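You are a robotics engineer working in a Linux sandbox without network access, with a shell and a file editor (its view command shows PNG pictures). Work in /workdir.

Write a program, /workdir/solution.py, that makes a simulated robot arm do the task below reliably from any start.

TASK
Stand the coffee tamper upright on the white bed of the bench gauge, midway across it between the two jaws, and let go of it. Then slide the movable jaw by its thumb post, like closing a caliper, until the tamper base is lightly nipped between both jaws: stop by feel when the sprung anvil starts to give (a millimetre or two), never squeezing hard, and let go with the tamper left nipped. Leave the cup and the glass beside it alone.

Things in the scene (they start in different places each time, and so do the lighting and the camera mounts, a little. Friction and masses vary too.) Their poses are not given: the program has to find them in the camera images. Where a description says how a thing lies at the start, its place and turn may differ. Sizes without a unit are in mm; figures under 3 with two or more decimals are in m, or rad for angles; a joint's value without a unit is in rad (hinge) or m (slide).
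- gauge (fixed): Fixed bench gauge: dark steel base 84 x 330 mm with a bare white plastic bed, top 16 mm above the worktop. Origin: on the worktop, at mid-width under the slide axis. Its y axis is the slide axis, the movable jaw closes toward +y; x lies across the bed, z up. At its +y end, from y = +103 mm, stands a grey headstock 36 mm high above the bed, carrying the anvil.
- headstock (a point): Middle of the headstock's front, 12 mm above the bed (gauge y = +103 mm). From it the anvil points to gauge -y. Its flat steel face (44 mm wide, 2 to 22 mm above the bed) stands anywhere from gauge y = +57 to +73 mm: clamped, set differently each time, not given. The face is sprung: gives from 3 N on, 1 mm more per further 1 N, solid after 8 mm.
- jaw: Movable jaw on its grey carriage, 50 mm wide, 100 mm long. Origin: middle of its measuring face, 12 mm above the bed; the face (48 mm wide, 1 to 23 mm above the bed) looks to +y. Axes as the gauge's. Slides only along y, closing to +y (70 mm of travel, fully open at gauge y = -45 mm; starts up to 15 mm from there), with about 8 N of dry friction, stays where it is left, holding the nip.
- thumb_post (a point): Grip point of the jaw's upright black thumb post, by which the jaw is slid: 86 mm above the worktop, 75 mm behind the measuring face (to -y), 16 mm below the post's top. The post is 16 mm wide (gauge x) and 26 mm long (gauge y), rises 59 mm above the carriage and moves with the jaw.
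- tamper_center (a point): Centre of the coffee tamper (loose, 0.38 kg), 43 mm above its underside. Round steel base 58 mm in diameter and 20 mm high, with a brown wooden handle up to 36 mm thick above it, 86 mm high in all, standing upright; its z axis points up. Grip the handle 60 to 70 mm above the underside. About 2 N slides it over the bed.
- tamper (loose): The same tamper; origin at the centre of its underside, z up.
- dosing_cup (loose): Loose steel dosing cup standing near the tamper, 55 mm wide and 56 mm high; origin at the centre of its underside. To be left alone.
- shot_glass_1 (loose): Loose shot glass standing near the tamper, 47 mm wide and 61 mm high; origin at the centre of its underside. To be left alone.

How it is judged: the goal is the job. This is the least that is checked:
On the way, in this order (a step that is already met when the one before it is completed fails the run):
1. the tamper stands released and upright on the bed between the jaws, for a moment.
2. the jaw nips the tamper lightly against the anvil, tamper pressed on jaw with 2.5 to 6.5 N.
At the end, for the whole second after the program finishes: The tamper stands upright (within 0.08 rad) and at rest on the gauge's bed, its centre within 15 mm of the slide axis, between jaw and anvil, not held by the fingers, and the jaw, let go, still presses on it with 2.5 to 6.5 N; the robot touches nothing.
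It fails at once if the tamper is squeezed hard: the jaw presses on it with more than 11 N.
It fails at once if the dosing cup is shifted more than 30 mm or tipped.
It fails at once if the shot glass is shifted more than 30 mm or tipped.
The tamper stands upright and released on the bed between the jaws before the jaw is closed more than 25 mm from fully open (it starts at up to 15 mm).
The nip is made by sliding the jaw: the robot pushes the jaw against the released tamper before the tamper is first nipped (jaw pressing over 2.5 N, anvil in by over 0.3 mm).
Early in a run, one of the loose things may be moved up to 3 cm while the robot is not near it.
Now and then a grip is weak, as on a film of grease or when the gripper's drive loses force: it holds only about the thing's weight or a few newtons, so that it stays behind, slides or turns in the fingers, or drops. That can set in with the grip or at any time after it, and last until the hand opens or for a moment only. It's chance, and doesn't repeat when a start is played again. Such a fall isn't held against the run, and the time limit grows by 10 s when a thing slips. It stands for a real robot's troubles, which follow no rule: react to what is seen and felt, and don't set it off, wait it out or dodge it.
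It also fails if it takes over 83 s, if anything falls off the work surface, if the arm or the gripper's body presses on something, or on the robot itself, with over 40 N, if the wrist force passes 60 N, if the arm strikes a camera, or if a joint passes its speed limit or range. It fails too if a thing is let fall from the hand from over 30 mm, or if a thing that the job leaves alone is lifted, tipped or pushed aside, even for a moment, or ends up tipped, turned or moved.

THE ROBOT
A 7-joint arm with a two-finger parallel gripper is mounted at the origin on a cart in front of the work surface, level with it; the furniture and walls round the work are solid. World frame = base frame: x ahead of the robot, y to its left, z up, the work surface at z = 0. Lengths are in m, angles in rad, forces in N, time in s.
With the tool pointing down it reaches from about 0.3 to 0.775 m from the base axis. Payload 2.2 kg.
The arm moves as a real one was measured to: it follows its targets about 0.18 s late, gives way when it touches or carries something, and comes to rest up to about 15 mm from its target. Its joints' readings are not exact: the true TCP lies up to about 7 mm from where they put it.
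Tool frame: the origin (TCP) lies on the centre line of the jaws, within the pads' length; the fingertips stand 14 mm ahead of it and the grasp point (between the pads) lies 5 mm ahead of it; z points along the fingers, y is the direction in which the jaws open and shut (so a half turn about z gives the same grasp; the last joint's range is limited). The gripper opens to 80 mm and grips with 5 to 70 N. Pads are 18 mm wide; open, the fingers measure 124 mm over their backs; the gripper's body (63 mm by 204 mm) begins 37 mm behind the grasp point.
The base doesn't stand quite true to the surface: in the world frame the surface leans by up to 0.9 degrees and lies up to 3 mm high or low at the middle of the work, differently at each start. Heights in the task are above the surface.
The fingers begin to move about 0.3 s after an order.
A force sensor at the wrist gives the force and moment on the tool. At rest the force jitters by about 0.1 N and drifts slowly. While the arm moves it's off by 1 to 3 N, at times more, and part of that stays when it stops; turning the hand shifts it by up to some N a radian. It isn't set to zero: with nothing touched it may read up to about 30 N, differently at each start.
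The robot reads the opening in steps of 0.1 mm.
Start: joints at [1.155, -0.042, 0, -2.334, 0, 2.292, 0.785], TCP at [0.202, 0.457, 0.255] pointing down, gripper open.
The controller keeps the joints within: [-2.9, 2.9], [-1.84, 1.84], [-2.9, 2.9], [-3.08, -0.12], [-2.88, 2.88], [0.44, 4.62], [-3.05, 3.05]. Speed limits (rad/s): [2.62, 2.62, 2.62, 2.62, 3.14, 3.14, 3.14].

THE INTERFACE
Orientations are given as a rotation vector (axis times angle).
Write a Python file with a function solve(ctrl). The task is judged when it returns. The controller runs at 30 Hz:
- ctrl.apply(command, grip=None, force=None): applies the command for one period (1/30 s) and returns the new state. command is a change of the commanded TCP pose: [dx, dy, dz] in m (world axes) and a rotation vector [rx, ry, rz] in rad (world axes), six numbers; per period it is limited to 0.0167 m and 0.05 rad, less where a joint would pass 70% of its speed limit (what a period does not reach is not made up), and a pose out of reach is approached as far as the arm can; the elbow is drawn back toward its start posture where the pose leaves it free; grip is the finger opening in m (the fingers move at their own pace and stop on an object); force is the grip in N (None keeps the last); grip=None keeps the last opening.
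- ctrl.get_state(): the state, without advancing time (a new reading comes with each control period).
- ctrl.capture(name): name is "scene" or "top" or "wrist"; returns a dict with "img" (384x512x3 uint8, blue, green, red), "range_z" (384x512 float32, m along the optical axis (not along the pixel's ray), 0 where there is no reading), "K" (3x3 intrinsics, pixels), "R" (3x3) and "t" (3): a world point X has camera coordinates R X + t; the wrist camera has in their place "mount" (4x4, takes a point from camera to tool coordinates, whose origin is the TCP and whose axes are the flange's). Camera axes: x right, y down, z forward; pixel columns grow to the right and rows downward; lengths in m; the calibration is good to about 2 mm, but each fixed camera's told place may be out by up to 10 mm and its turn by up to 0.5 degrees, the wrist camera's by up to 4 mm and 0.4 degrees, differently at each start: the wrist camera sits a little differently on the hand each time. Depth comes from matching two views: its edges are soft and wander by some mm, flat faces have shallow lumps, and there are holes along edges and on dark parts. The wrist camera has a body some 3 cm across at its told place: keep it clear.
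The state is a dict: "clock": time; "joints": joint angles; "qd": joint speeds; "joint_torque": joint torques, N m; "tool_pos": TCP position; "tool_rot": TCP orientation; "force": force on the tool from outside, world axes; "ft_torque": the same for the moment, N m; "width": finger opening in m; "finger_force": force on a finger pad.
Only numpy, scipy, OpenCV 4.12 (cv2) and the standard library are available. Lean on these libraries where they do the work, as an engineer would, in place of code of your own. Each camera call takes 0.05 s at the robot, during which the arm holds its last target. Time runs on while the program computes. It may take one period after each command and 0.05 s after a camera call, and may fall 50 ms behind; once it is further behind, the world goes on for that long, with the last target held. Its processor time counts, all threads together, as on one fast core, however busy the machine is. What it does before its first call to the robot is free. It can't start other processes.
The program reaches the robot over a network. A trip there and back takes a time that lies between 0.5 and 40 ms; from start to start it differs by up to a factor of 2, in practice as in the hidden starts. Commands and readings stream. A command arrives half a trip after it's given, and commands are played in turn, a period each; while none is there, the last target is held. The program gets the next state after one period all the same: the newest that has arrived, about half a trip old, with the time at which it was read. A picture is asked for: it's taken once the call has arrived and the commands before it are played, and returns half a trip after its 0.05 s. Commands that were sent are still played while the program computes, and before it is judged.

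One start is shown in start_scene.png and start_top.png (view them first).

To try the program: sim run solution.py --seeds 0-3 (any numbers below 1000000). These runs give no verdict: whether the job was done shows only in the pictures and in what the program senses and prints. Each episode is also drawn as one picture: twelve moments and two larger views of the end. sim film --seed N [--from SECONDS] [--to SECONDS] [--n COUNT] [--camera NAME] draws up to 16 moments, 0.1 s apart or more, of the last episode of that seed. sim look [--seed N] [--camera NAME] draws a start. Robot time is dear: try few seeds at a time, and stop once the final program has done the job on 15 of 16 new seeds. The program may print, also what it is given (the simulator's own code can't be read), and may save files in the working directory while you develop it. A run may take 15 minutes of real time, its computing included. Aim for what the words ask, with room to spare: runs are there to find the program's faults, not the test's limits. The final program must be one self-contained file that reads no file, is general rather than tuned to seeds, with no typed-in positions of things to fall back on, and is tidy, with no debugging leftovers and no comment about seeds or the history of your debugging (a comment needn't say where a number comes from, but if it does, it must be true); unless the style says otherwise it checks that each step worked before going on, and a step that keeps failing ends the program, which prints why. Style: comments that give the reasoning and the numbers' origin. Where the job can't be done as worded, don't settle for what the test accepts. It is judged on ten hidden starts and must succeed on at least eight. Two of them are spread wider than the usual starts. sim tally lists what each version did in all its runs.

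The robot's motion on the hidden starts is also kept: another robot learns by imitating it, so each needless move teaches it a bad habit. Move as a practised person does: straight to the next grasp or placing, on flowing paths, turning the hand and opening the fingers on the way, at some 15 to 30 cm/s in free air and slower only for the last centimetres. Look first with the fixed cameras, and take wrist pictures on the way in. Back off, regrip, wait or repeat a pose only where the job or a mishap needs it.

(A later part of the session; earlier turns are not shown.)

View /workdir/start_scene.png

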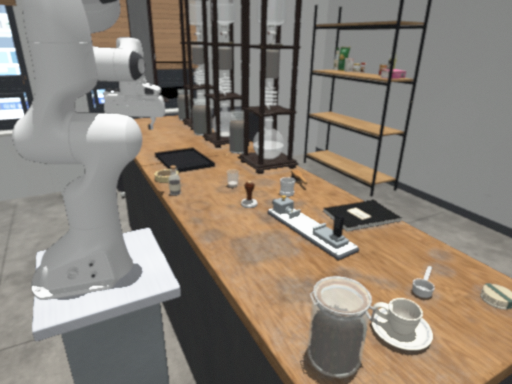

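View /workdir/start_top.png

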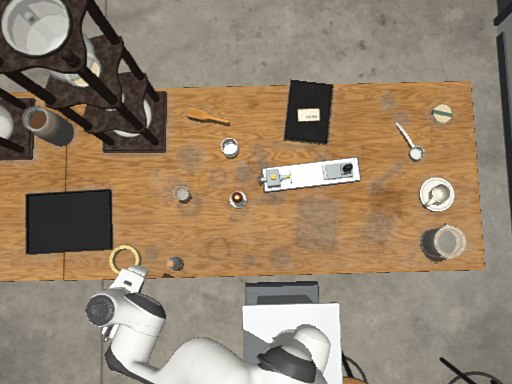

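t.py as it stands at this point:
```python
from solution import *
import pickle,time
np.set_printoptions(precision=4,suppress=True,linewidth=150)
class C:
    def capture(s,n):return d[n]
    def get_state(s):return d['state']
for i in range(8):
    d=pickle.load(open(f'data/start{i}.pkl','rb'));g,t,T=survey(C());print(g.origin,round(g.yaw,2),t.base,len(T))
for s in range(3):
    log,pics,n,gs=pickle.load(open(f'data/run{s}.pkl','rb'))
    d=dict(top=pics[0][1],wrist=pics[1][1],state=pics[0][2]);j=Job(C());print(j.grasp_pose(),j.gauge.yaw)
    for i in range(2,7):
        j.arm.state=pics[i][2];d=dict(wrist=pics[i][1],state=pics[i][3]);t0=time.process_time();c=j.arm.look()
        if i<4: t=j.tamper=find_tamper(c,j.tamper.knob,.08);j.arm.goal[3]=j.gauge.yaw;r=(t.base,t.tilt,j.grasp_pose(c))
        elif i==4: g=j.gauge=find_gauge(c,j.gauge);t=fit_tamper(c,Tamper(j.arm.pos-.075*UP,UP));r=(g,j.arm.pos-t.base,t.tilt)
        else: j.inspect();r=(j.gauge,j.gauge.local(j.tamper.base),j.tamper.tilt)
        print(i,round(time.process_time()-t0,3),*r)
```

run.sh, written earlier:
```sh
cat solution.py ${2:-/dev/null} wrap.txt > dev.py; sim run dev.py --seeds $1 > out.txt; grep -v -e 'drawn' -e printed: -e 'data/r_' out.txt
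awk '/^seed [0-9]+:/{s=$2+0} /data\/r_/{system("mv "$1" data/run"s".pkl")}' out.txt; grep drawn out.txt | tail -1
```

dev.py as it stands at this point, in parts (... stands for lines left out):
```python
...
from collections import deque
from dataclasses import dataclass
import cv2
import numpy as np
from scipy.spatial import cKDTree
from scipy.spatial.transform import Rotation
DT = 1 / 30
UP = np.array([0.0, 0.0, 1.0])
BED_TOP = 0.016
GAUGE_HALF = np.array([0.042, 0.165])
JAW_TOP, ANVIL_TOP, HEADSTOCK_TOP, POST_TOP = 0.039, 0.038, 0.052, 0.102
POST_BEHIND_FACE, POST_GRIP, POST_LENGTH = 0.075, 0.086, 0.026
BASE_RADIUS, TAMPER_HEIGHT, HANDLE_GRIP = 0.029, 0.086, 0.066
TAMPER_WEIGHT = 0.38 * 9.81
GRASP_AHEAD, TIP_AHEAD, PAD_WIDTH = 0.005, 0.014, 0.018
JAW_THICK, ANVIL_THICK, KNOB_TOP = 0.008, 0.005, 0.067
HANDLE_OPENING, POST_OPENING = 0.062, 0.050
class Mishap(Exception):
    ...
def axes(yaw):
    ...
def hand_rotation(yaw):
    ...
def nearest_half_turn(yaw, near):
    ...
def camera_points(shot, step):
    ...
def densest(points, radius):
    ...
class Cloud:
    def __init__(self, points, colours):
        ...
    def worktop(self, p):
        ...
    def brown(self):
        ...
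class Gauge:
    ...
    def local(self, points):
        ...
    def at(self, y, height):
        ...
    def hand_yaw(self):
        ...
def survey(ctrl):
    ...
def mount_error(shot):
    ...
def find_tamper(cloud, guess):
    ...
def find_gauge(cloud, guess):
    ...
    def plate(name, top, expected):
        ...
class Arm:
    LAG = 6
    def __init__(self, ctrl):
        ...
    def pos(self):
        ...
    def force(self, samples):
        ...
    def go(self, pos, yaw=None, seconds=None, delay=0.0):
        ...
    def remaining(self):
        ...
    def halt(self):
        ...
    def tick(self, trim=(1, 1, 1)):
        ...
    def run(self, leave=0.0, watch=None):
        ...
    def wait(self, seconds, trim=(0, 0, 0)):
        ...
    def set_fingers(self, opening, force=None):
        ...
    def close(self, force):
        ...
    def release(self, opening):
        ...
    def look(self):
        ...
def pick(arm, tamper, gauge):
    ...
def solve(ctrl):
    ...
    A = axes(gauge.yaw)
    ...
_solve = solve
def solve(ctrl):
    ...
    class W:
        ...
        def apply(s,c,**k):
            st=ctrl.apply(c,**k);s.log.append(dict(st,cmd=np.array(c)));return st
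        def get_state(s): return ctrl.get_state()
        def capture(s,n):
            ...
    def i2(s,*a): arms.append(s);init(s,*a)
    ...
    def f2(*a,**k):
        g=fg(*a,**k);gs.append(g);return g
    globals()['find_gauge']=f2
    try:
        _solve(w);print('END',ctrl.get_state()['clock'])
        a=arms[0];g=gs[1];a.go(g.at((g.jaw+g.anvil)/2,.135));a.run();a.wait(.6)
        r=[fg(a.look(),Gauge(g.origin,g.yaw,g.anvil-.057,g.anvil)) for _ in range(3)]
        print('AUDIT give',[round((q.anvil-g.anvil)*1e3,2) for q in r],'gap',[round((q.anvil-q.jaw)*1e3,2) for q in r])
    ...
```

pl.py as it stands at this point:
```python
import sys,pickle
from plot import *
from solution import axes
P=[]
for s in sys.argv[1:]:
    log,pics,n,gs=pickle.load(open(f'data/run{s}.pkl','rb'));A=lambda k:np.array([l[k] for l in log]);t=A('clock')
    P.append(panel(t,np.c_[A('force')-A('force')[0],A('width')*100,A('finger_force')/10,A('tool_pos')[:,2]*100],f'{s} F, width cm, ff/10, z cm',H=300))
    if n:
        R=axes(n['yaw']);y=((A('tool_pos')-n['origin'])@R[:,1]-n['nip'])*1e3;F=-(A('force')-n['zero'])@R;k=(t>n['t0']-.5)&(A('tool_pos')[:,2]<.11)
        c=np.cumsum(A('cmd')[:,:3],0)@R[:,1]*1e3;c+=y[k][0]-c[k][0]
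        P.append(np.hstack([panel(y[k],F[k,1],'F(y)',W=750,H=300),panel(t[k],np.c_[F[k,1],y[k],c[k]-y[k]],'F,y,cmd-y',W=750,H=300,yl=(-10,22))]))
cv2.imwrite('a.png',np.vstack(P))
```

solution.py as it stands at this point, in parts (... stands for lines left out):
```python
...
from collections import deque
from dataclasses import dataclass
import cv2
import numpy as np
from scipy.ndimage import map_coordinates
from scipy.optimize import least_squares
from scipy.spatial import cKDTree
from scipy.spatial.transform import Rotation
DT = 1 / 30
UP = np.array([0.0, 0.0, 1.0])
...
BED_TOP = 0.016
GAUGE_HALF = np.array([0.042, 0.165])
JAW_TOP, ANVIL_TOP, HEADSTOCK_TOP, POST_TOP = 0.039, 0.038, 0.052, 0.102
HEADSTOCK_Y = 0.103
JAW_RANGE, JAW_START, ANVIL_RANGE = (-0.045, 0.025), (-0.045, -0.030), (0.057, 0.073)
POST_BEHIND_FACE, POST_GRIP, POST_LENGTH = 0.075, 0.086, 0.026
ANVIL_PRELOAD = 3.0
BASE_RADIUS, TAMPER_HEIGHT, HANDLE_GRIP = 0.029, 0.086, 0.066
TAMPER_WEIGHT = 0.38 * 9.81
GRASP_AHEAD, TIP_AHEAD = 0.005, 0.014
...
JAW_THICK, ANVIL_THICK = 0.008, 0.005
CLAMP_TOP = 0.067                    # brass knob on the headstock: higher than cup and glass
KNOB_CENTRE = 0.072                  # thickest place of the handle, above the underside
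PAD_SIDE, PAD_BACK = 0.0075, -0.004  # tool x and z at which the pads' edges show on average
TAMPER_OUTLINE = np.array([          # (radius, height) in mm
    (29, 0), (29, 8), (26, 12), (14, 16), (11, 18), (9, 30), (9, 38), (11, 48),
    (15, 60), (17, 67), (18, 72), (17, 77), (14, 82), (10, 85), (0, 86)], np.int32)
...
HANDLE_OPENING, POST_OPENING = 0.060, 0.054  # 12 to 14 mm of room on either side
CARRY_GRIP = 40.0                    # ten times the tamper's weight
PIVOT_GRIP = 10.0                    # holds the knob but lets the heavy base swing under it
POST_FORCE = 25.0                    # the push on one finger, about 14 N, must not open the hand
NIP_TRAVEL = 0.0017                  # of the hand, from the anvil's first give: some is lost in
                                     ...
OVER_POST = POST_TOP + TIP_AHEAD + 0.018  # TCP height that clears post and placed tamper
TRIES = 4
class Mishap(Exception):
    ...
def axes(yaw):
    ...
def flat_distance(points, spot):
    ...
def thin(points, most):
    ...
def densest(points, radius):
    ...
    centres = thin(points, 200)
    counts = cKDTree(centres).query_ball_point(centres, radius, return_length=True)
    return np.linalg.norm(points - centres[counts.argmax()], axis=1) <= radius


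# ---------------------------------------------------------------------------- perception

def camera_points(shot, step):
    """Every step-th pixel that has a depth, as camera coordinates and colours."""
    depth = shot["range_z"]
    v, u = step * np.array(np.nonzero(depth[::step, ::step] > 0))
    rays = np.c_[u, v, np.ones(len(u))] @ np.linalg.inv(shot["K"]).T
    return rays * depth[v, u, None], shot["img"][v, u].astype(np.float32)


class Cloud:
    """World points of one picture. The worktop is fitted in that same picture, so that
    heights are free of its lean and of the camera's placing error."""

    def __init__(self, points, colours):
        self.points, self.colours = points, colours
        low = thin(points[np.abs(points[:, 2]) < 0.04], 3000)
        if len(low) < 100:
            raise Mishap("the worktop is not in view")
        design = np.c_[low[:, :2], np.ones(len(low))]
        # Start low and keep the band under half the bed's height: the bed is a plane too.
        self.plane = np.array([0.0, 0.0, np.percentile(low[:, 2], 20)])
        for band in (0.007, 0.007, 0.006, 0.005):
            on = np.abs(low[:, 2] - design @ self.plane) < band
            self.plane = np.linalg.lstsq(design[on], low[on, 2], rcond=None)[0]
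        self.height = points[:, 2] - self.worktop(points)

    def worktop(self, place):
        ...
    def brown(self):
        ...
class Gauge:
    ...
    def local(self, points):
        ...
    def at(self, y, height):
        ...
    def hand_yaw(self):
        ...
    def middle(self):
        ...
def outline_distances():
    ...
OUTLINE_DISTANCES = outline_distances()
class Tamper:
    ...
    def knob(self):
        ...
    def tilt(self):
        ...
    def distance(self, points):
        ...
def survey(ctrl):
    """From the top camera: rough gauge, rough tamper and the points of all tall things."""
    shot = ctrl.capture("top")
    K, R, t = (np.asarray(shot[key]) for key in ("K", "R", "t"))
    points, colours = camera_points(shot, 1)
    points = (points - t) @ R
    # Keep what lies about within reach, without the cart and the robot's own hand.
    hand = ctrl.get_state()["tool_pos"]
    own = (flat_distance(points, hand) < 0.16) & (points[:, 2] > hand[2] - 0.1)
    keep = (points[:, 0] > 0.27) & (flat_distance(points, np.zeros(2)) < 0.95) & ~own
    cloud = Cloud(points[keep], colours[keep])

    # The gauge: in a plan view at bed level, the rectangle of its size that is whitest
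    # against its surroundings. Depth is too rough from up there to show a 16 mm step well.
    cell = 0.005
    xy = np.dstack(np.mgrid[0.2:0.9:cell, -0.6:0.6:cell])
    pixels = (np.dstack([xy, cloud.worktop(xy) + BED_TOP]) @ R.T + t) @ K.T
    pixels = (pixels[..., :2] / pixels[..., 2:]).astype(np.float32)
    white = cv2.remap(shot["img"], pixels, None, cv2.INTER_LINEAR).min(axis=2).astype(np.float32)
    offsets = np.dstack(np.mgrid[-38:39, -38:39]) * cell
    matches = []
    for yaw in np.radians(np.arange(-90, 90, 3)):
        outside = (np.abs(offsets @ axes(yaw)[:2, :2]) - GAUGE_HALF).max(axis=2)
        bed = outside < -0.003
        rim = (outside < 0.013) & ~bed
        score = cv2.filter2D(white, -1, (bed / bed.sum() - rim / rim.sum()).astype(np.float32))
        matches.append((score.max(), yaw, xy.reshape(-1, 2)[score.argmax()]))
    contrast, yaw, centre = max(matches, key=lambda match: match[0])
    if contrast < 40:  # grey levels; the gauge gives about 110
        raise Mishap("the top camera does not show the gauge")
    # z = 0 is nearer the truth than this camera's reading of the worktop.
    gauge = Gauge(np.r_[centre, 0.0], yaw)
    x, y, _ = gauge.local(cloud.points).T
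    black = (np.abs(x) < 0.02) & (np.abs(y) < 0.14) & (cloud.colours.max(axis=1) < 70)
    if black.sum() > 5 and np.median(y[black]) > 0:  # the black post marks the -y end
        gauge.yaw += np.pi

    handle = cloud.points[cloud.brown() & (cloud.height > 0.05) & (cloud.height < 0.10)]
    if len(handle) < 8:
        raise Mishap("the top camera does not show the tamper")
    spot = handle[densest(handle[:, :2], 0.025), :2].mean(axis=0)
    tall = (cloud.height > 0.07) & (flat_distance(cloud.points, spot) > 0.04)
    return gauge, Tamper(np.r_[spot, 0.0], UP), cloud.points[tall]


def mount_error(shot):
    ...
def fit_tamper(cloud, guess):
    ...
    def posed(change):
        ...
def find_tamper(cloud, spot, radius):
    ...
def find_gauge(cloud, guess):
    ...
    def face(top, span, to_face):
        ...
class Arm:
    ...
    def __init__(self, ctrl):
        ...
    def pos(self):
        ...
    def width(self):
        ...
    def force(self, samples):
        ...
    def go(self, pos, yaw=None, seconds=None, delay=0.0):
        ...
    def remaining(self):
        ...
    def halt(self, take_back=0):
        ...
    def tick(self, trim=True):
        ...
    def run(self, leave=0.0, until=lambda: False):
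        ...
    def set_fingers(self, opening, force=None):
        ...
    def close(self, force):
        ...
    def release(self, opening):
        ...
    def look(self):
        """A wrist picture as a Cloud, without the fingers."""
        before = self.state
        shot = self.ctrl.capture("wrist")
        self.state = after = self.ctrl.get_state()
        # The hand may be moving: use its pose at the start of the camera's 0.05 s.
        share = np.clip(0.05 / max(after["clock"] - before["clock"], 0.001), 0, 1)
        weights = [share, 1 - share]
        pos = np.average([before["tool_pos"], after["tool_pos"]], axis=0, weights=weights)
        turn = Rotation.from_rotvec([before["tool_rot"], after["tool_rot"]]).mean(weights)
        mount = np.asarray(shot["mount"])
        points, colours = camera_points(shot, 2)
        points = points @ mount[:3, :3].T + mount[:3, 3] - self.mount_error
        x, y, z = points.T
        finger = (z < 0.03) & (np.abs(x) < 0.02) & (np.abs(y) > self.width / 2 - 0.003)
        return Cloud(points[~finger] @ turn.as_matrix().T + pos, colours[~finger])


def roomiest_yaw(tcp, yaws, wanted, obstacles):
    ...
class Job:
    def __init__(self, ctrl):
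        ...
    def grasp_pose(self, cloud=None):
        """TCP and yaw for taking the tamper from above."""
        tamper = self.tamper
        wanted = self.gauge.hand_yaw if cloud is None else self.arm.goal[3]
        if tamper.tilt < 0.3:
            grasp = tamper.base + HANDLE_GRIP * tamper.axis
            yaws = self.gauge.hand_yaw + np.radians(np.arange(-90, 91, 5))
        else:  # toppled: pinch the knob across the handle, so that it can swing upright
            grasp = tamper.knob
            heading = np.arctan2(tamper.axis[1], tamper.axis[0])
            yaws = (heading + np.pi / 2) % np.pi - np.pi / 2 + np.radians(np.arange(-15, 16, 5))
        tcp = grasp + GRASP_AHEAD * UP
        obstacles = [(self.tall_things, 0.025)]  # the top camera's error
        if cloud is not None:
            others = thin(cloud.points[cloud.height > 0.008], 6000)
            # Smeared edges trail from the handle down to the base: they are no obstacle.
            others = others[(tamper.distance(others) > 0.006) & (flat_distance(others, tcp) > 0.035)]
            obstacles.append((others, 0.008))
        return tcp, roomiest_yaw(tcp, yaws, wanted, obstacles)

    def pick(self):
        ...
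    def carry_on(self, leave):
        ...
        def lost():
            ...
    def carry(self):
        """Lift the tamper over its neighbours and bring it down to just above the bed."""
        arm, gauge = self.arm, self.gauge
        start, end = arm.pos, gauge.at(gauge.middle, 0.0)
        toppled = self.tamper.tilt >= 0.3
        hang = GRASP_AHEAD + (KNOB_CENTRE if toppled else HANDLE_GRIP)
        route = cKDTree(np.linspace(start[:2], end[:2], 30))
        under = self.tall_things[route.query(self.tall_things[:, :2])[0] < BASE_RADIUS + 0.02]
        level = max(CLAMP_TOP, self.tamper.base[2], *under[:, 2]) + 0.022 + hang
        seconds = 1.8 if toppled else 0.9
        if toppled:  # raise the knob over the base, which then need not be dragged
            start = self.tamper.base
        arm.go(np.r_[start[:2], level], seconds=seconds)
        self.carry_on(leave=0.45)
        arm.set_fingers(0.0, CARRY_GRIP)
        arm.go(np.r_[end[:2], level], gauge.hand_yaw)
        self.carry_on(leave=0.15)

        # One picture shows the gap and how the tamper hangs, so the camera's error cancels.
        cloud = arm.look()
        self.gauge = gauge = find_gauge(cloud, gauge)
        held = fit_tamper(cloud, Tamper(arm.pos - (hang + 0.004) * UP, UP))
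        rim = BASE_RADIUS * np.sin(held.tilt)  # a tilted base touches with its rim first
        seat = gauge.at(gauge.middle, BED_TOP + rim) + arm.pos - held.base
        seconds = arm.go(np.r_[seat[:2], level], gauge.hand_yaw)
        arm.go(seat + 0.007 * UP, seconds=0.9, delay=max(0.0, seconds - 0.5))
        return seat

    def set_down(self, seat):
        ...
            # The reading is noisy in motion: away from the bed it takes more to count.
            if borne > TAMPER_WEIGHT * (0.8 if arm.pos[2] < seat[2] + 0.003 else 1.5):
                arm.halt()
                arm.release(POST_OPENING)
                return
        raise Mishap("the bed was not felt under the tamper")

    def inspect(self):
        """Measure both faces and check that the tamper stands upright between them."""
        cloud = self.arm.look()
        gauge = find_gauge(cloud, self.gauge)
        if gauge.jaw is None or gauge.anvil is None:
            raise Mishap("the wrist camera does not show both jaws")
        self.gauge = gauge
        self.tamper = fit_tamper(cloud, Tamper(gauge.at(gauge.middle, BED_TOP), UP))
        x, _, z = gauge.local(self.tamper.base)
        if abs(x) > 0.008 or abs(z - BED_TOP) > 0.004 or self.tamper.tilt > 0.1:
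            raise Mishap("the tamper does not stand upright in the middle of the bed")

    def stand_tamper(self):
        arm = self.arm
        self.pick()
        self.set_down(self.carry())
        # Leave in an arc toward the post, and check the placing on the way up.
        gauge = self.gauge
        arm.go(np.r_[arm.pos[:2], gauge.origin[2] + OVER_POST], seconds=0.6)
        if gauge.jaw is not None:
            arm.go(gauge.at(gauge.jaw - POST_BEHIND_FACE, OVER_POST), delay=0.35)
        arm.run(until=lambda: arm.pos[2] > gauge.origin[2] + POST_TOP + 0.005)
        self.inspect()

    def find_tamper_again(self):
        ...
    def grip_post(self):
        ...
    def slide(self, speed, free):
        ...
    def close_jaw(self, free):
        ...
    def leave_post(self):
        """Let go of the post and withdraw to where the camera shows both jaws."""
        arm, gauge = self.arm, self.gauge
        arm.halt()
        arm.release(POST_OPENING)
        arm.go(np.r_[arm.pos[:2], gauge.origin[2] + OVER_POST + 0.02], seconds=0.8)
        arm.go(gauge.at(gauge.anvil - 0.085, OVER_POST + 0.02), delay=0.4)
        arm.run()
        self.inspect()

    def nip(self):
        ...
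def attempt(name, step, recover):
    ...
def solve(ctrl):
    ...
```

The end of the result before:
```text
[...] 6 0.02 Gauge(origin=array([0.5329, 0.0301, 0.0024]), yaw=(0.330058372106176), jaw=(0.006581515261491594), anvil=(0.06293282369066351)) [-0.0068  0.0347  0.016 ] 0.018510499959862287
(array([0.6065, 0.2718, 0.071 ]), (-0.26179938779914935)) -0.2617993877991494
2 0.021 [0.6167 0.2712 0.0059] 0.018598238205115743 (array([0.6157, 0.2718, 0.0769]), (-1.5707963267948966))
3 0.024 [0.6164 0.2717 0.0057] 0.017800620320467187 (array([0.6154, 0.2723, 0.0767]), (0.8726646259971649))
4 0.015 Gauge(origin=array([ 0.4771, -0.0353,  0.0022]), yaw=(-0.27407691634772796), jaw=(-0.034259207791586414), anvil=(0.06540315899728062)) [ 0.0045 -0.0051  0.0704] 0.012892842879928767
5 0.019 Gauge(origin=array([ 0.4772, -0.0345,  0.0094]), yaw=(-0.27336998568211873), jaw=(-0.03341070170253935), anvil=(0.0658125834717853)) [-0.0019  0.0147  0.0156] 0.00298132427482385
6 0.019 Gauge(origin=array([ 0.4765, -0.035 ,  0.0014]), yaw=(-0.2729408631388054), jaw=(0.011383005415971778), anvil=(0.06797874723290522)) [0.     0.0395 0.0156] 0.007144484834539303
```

```bash
cd /workdir; python - <<'E'
s=open('solution.py').read()
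s=s.replace('''def camera_points(shot, step):
    """Every step-th pixel that has a depth, as camera coordinates and colours."""
    depth = shot["range_z"]
    v, u = step * np.array(np.nonzero(depth[::step, ::step] > 0))
''','''def camera_points(shot, step, steepest=np.inf):
    """Every step-th pixel that has a depth, as camera coordinates and colours. Where the depth
    changes by more than `steepest` within 3 x 3 pixels, an edge is smeared through thin air."""
    depth = shot["range_z"]
    spread = cv2.dilate(depth, None) - cv2.erode(np.where(depth > 0, depth, depth.max()), None)
    v, u = step * np.array(np.nonzero(((depth > 0) & (spread < steepest))[::step, ::step]))
''').replace("camera_points(shot, 2)","camera_points(shot, 2, steepest=0.012)").replace('''            # Smeared edges trail from the handle down to the base: they are no obstacle.
            others = others[(tamper.distance(others) > 0.006) & (flat_distance(others, tcp) > 0.035)]
            obstacles.append((others, 0.008))
''','''            obstacles.append((others[tamper.distance(others) > 0.012], 0.008))
''')
open('solution.py','w').write(s)
E
cat >> t.py <<'E'
    print([(round(p[k]['clock'],3),p[k]['tool_pos']) for p in pics[5:6] for k in(2,3)],gs[1])
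E
OMP_NUM_THREADS=1 python t.py | sed 's/np.float64//g' | tail -21
```

```text
(array([0.5824, 0.3335, 0.071 ]), (-0.36651914291880927)) -0.3665191429188092
2 0.023 [0.5799 0.3309 0.0083] 0.01061678509559945 (array([0.5792, 0.3307, 0.0793]), (-0.36651914291880927))
3 0.022 [0.5794 0.3311 0.008 ] 0.007624406609168645 (array([0.579 , 0.3309, 0.079 ]), (-0.36651914291880927))
4 0.015 Gauge(origin=array([0.6342, 0.0317, 0.0058]), yaw=(-0.3252571044145569), jaw=(-0.031893604997654125), anvil=(0.0685666660651321)) [ 0.0042 -0.0047  0.0686] 0.012416686550588037
5 0.018 Gauge(origin=array([0.634 , 0.0318, 0.013 ]), yaw=(-0.32389205467171805), jaw=(-0.03131312537133193), anvil=(0.0690426511311164)) [0.     0.0201 0.0159] 0.001642087439839242
6 0.018 Gauge(origin=array([0.6337, 0.0314, 0.0054]), yaw=(-0.3243785339218726), jaw=(0.014633190689324739), anvil=(0.07129695644768493)) [0.002  0.0432 0.0161] 0.009352290601689503
[(9.008, array([0.6487, 0.0488, 0.109 ])), (9.067, array([0.6494, 0.049 , 0.1177]))] {'origin': array([0.6376, 0.0397, 0.0056]), 'yaw': (-0.3244187067557321), 'jaw': (-0.0405007015301594), 'anvil': (0.05990484676361606)}
(array([0.6228, 0.1928, 0.071 ]), (0.3141592653589793)) 0.3141592653589793
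2 0.021 [0.6615 0.1611 0.0024] 0.021211446205976512 (array([0.6621, 0.1623, 0.0733]), (0.3141592653589793))
3 0.021 [0.6608 0.1615 0.002 ] 0.02143915220066142 (array([0.6617, 0.1626, 0.073 ]), (0.3141592653589793))
4 0.014 Gauge(origin=array([0.5337, 0.0306, 0.003 ]), yaw=(0.32772158979529725), jaw=(-0.039454585911945485), anvil=(0.060859835958992886)) [ 0.0012 -0.0005  0.0727] 0.045554166454953735
5 0.021 Gauge(origin=array([0.5339, 0.0302, 0.0096]), yaw=(0.3297204678060386), jaw=(-0.03803723785076176), anvil=(0.061746301689704845)) [-0.003   0.0089  0.016 ] 0.020692640632115462
6 0.019 Gauge(origin=array([0.5329, 0.0301, 0.0024]), yaw=(0.3300583727977754), jaw=(0.006588184198165031), anvil=(0.06293949262719581)) [-0.0065  0.035   0.0158] 0.01562240987956975
[(8.825, array([0.5384, 0.0424, 0.11  ])), (8.892, array([0.5388, 0.0424, 0.1181]))] {'origin': array([0.5277, 0.0514, 0.0034]), 'yaw': (0.3304884081018904), 'jaw': (-0.06010371969963624), 'anvil': (0.03973148259270116)}
(array([0.6065, 0.2718, 0.071 ]), (-0.26179938779914935)) -0.2617993877991494
2 0.023 [0.6165 0.2713 0.006 ] 0.014044644277576774 (array([0.6157, 0.2718, 0.077 ]), (-0.26179938779914935))
3 0.024 [0.6164 0.2718 0.0057] 0.014518315944222406 (array([0.6156, 0.2723, 0.0767]), (-0.26179938779914935))
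4 0.016 Gauge(origin=array([ 0.4771, -0.0353,  0.0022]), yaw=(-0.27407691634772796), jaw=(-0.034223898533490775), anvil=(0.06544636072895825)) [ 0.0043 -0.0048  0.0704] 0.009759178195927051
5 0.021 Gauge(origin=array([ 0.4772, -0.0345,  0.0093]), yaw=(-0.27349059834711253), jaw=(-0.033343116440567866), anvil=(0.06587859924015535)) [-0.002   0.0151  0.0157] 0.0040647812806160295
6 0.02 Gauge(origin=array([ 0.4765, -0.035 ,  0.0014]), yaw=(-0.27307239898682356), jaw=(0.01138414801037694), anvil=(0.0679582313038528)) [-0.0002  0.0397  0.0157] 0.0008969782327261697
[(9.075, array([ 0.4906, -0.0201,  0.1075])), (9.142, array([ 0.4913, -0.0199,  0.1168]))] {'origin': array([ 0.4809, -0.0249,  0.0024]), 'yaw': (-0.27272714625541095), 'jaw': (-0.04416764686450747), 'anvil': (0.05500520086426216)}
```

```bash
cd /workdir; python - <<'E'
s=open('solution.py').read()
def R(a,b):
    global s
    assert a in s,a
    s=s.replace(a,b)
R('''    def __init__(self, points, colours):
        self.points, self.colours = points, colours
''','''    def __init__(self, points, colours, tcp):
        self.points, self.colours = points, colours
        self.tcp = tcp  # where the hand was when the picture was taken
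''')
R("Cloud(points[keep], colours[keep])","Cloud(points[keep], colours[keep], hand)")
R("+ pos, colours[~finger])","+ pos, colours[~finger], pos)")
R("Tamper(arm.pos - (hang","Tamper(cloud.tcp - (hang")
R("+ arm.pos - held.base","+ cloud.tcp - held.base")
R('''    def inspect(self):
        """Measure both faces and check that the tamper stands upright between them."""''','''    def inspect(self, off_axis):
        """Measure both faces; check that the tamper stands between them, near enough the axis."""''')
R("abs(x) > 0.008 or","abs(x) > off_axis or")
R('''0.005)
        self.inspect()''','''0.005)
        self.inspect(off_axis=0.008)  # of the 15 mm allowed: it drifts some mm when pushed''')
R("self.inspect()","self.inspect(off_axis=0.015)")
open('solution.py','w').write(s)
s=open('wrap.txt').read()
R("a=arms[0];g=gs[1];a.go(g.at((g.jaw+g.anvil)/2,.135));a.run();a.wait(.6)","a=arms[0];g=w.g;print('  final look: give %.2f gap %.2f'%((gs[-1].anvil-g.anvil)*1e3,(gs[-1].anvil-gs[-1].jaw)*1e3))\n        [a.tick(False) for _ in range(36)]")
R("    try:\n","""    cj=Job.close_jaw;ins=Job.inspect
    def c2(s,free):
        g=w.g=s.gauge;w.note=dict(origin=g.origin,yaw=g.yaw,nip=g.anvil-.133,zero=free,t0=s.arm.state['clock']);return cj(s,free)
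    def in2(s,**k):
        try: return ins(s,**k)
        finally: print('  inspect t=%.1f'%s.arm.state['clock'],(s.gauge.local(s.tamper.base)*1e3).round(1),'tilt %.3f'%s.tamper.tilt,'mid %.1f'%(s.gauge.middle*1e3),'yaw %.2f'%s.gauge.yaw)
    Job.close_jaw=c2;Job.inspect=in2
    try:
""")
R("round((q.anvil-g.anvil)*1e3,2)","round(float(q.anvil-g.anvil)*1e3,2)");R("round((q.anvil-q.jaw)*1e3,2)","round(float(q.anvil-q.jaw)*1e3,2)")
R("cmd=np.array(c))","cmd=np.array(c),ref=arms[0].path[-1].copy())")
open('wrap.txt','w').write(s)
s=open('pl.py').read()
R("A('tool_pos')[:,2]*100]","A('tool_pos')[:,2]*100,np.linalg.norm(np.gradient(A('tool_pos'),axis=0),axis=1)/np.gradient(t)*50]")
open('pl.py','w').write(s)
E
sh run.sh 3-6; python pl.py 3 4 5
```

View /workdir/a.png

```text
seed 3: ran (19.82 s, 0.17 s of it while the program computed)
  peaks (forces smoothed over 0.04 s; joint_speed as a share of its limit): {'wrist_N': 13.44, 'joint_speed': 0.37}
      inspect t=9.2 [-0.3  7.2 16.1] tilt 0.010 mid 9.6 yaw 0.07
      inspect t=17.1 [ 1.9 30.3 16.1] tilt 0.011 mid 29.6 yaw 0.07
    Done: the tamper stands nipped in the gauge.
    END 17.1417
      final look: give -0.40 gap 55.95
    AUDIT give [0.22, 0.36, 0.41] gap [56.28, 56.27, 56.29]
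seed 4: ran (19.82 s, 0.17 s of it while the program computed)
  peaks (forces smoothed over 0.04 s; joint_speed as a share of its limit): {'wrist_N': 13.91, 'joint_speed': 0.25}
      inspect t=8.7 [ 1.9 13.7 15.8] tilt 0.015 mid 13.2 yaw -0.27
      inspect t=17.1 [ 0.4 38.1 15.6] tilt 0.006 mid 37.4 yaw -0.28
    Done: the tamper stands nipped in the gauge.
    END 17.1417
      final look: give 0.18 gap 57.15
    AUDIT give [2.12, 1.8, 1.83] gap [57.62, 57.04, 57.53]
seed 5: ran (19.42 s, 0.17 s of it while the program computed)
  peaks (forces smoothed over 0.04 s; joint_speed as a share of its limit): {'wrist_N': 13.6, 'joint_speed': 0.22}
      inspect t=8.3 [ 1.8 10.1 15.9] tilt 0.002 mid 9.1 yaw -0.14
      inspect t=16.7 [ 0.3 29.9 16.2] tilt 0.000 mid 29.0 yaw -0.14
    Done: the tamper stands nipped in the gauge.
    END 16.7417
      final look: give -0.08 gap 55.91
    AUDIT give [2.12, 2.12, 2.04] gap [55.88, 56.05, 55.77]
seed 6: ran (20.08 s, 0.15 s of it while the program computed)
  peaks (forces smoothed over 0.04 s; joint_speed as a share of its limit): {'wrist_N': 13.96, 'joint_speed': 0.27}
      inspect t=8.8 [-6.5 17.  15.8] tilt 0.022 mid 18.2 yaw -0.07
      inspect t=17.4 [-5.1 45.6 15.6] tilt 0.015 mid 45.5 yaw -0.07
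    Done: the tamper stands nipped in the gauge.
    END 17.4083
      final look: give 1.50 gap 56.25
    AUDIT give [1.1, 1.59, 1.31] gap [55.74, 56.26, 56.13]
4 run
seed 6 drawn, picture: /workdir/pics/film_17_6.png
```

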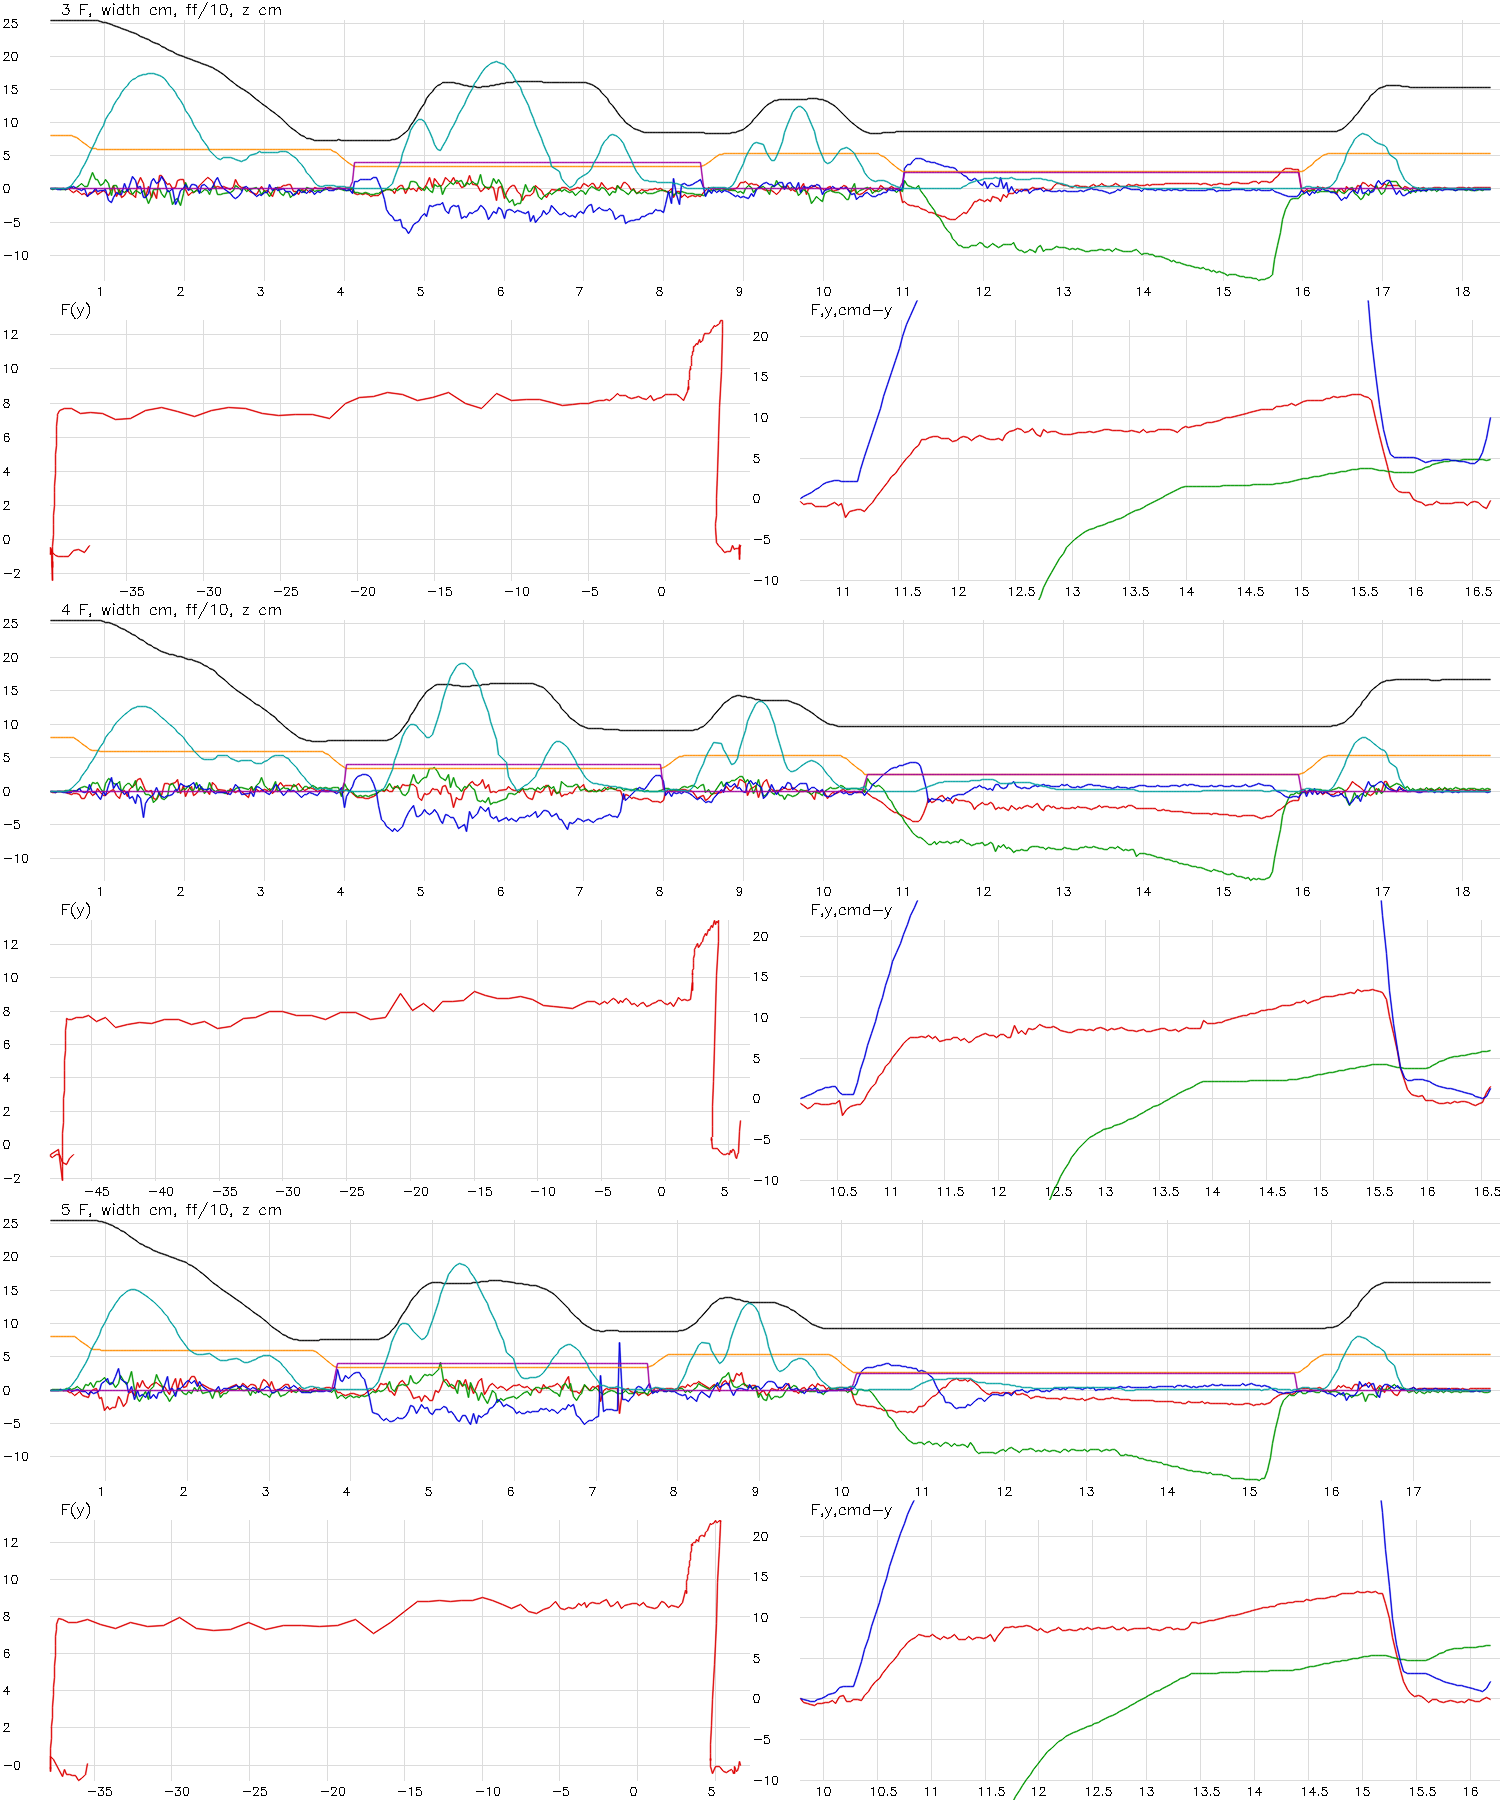

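```bash
cd /workdir; cat > audit.py <<'E'
# offline check: length of the brass band on the anvil stem, before and after the nip
from solution import *
import pickle,sys
class C:
    def capture(s,n):return d[n]
    def get_state(s):return d['state']
rows=[]
for s in sys.argv[1:]:
    log,pics,n,gs=pickle.load(open(f'data/run{s}.pkl','rb'))
    if not n: continue
    d=dict(wrist=pics[1][1],state=pics[0][2]);a=Arm(C());i0=max(i for i,p in enumerate(pics) if p[3]['clock']<n['t0']);out=[];row=[]
    for i in(i0,-4,-1):
        a.state=pics[i][2];c=pics[i][1];d=dict(wrist=c,state=pics[i][3]);cl=a.look();g=find_gauge(cl,Gauge(n['origin'],n['yaw']))
        M=np.array(c['mount']);Rt=Rotation.from_rotvec(pics[i][2]['tool_rot']).as_matrix();eye=cl.tcp+Rt@(M[:3,3]-a.mount_error);R=Rt@M[:3,:3]
        X,Y=np.mgrid[-.008:.008:.0001,.052:.102:.0001];P=np.dstack([X,Y,X*0+.030])@axes(g.yaw).T+g.origin
        q=(P-eye)@R@np.array(c['K']).T;im=cv2.remap(c['img'],(q[...,:2]/q[...,2:]).astype('f4'),None,cv2.INTER_CUBIC);row.append(im)
        f=im.astype(float);b=(f[...,2]-f[...,0])/(f[...,2]+f[...,0]+1);r=int(np.median(np.nonzero(b>.3)[0]));p=b[r-10:r+10].mean(0);k=np.nonzero(p>p.max()/2)[0]
        e=g.local(eye);y0,y1=Y[0,k[0]],Y[0,k[-1]]
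        y0=e[1]+(y0-e[1])*(e[2]-.038)/(e[2]-.030)  # the anvil's top edge hides this end
        out.append((y1-y0)*1e3)
    print(s,'band %.2f  give after release %.2f, 1.3 s later %.2f'%(out[0],out[0]-out[1],out[0]-out[2]));rows.append(np.hstack(row))
cv2.imwrite('b.png',np.vstack(rows))
E
python audit.py 3 4 5 6
```

View /workdir/pics/film_17_6.png

```text
3 band 12.59  give after release -13.42, 1.3 s later -13.31
4 band 12.77  give after release -20.42, 1.3 s later -21.71
5 band 12.96  give after release -12.48, 1.3 s later -13.73
6 band 13.04  give after release -27.72, 1.3 s later -27.05
```

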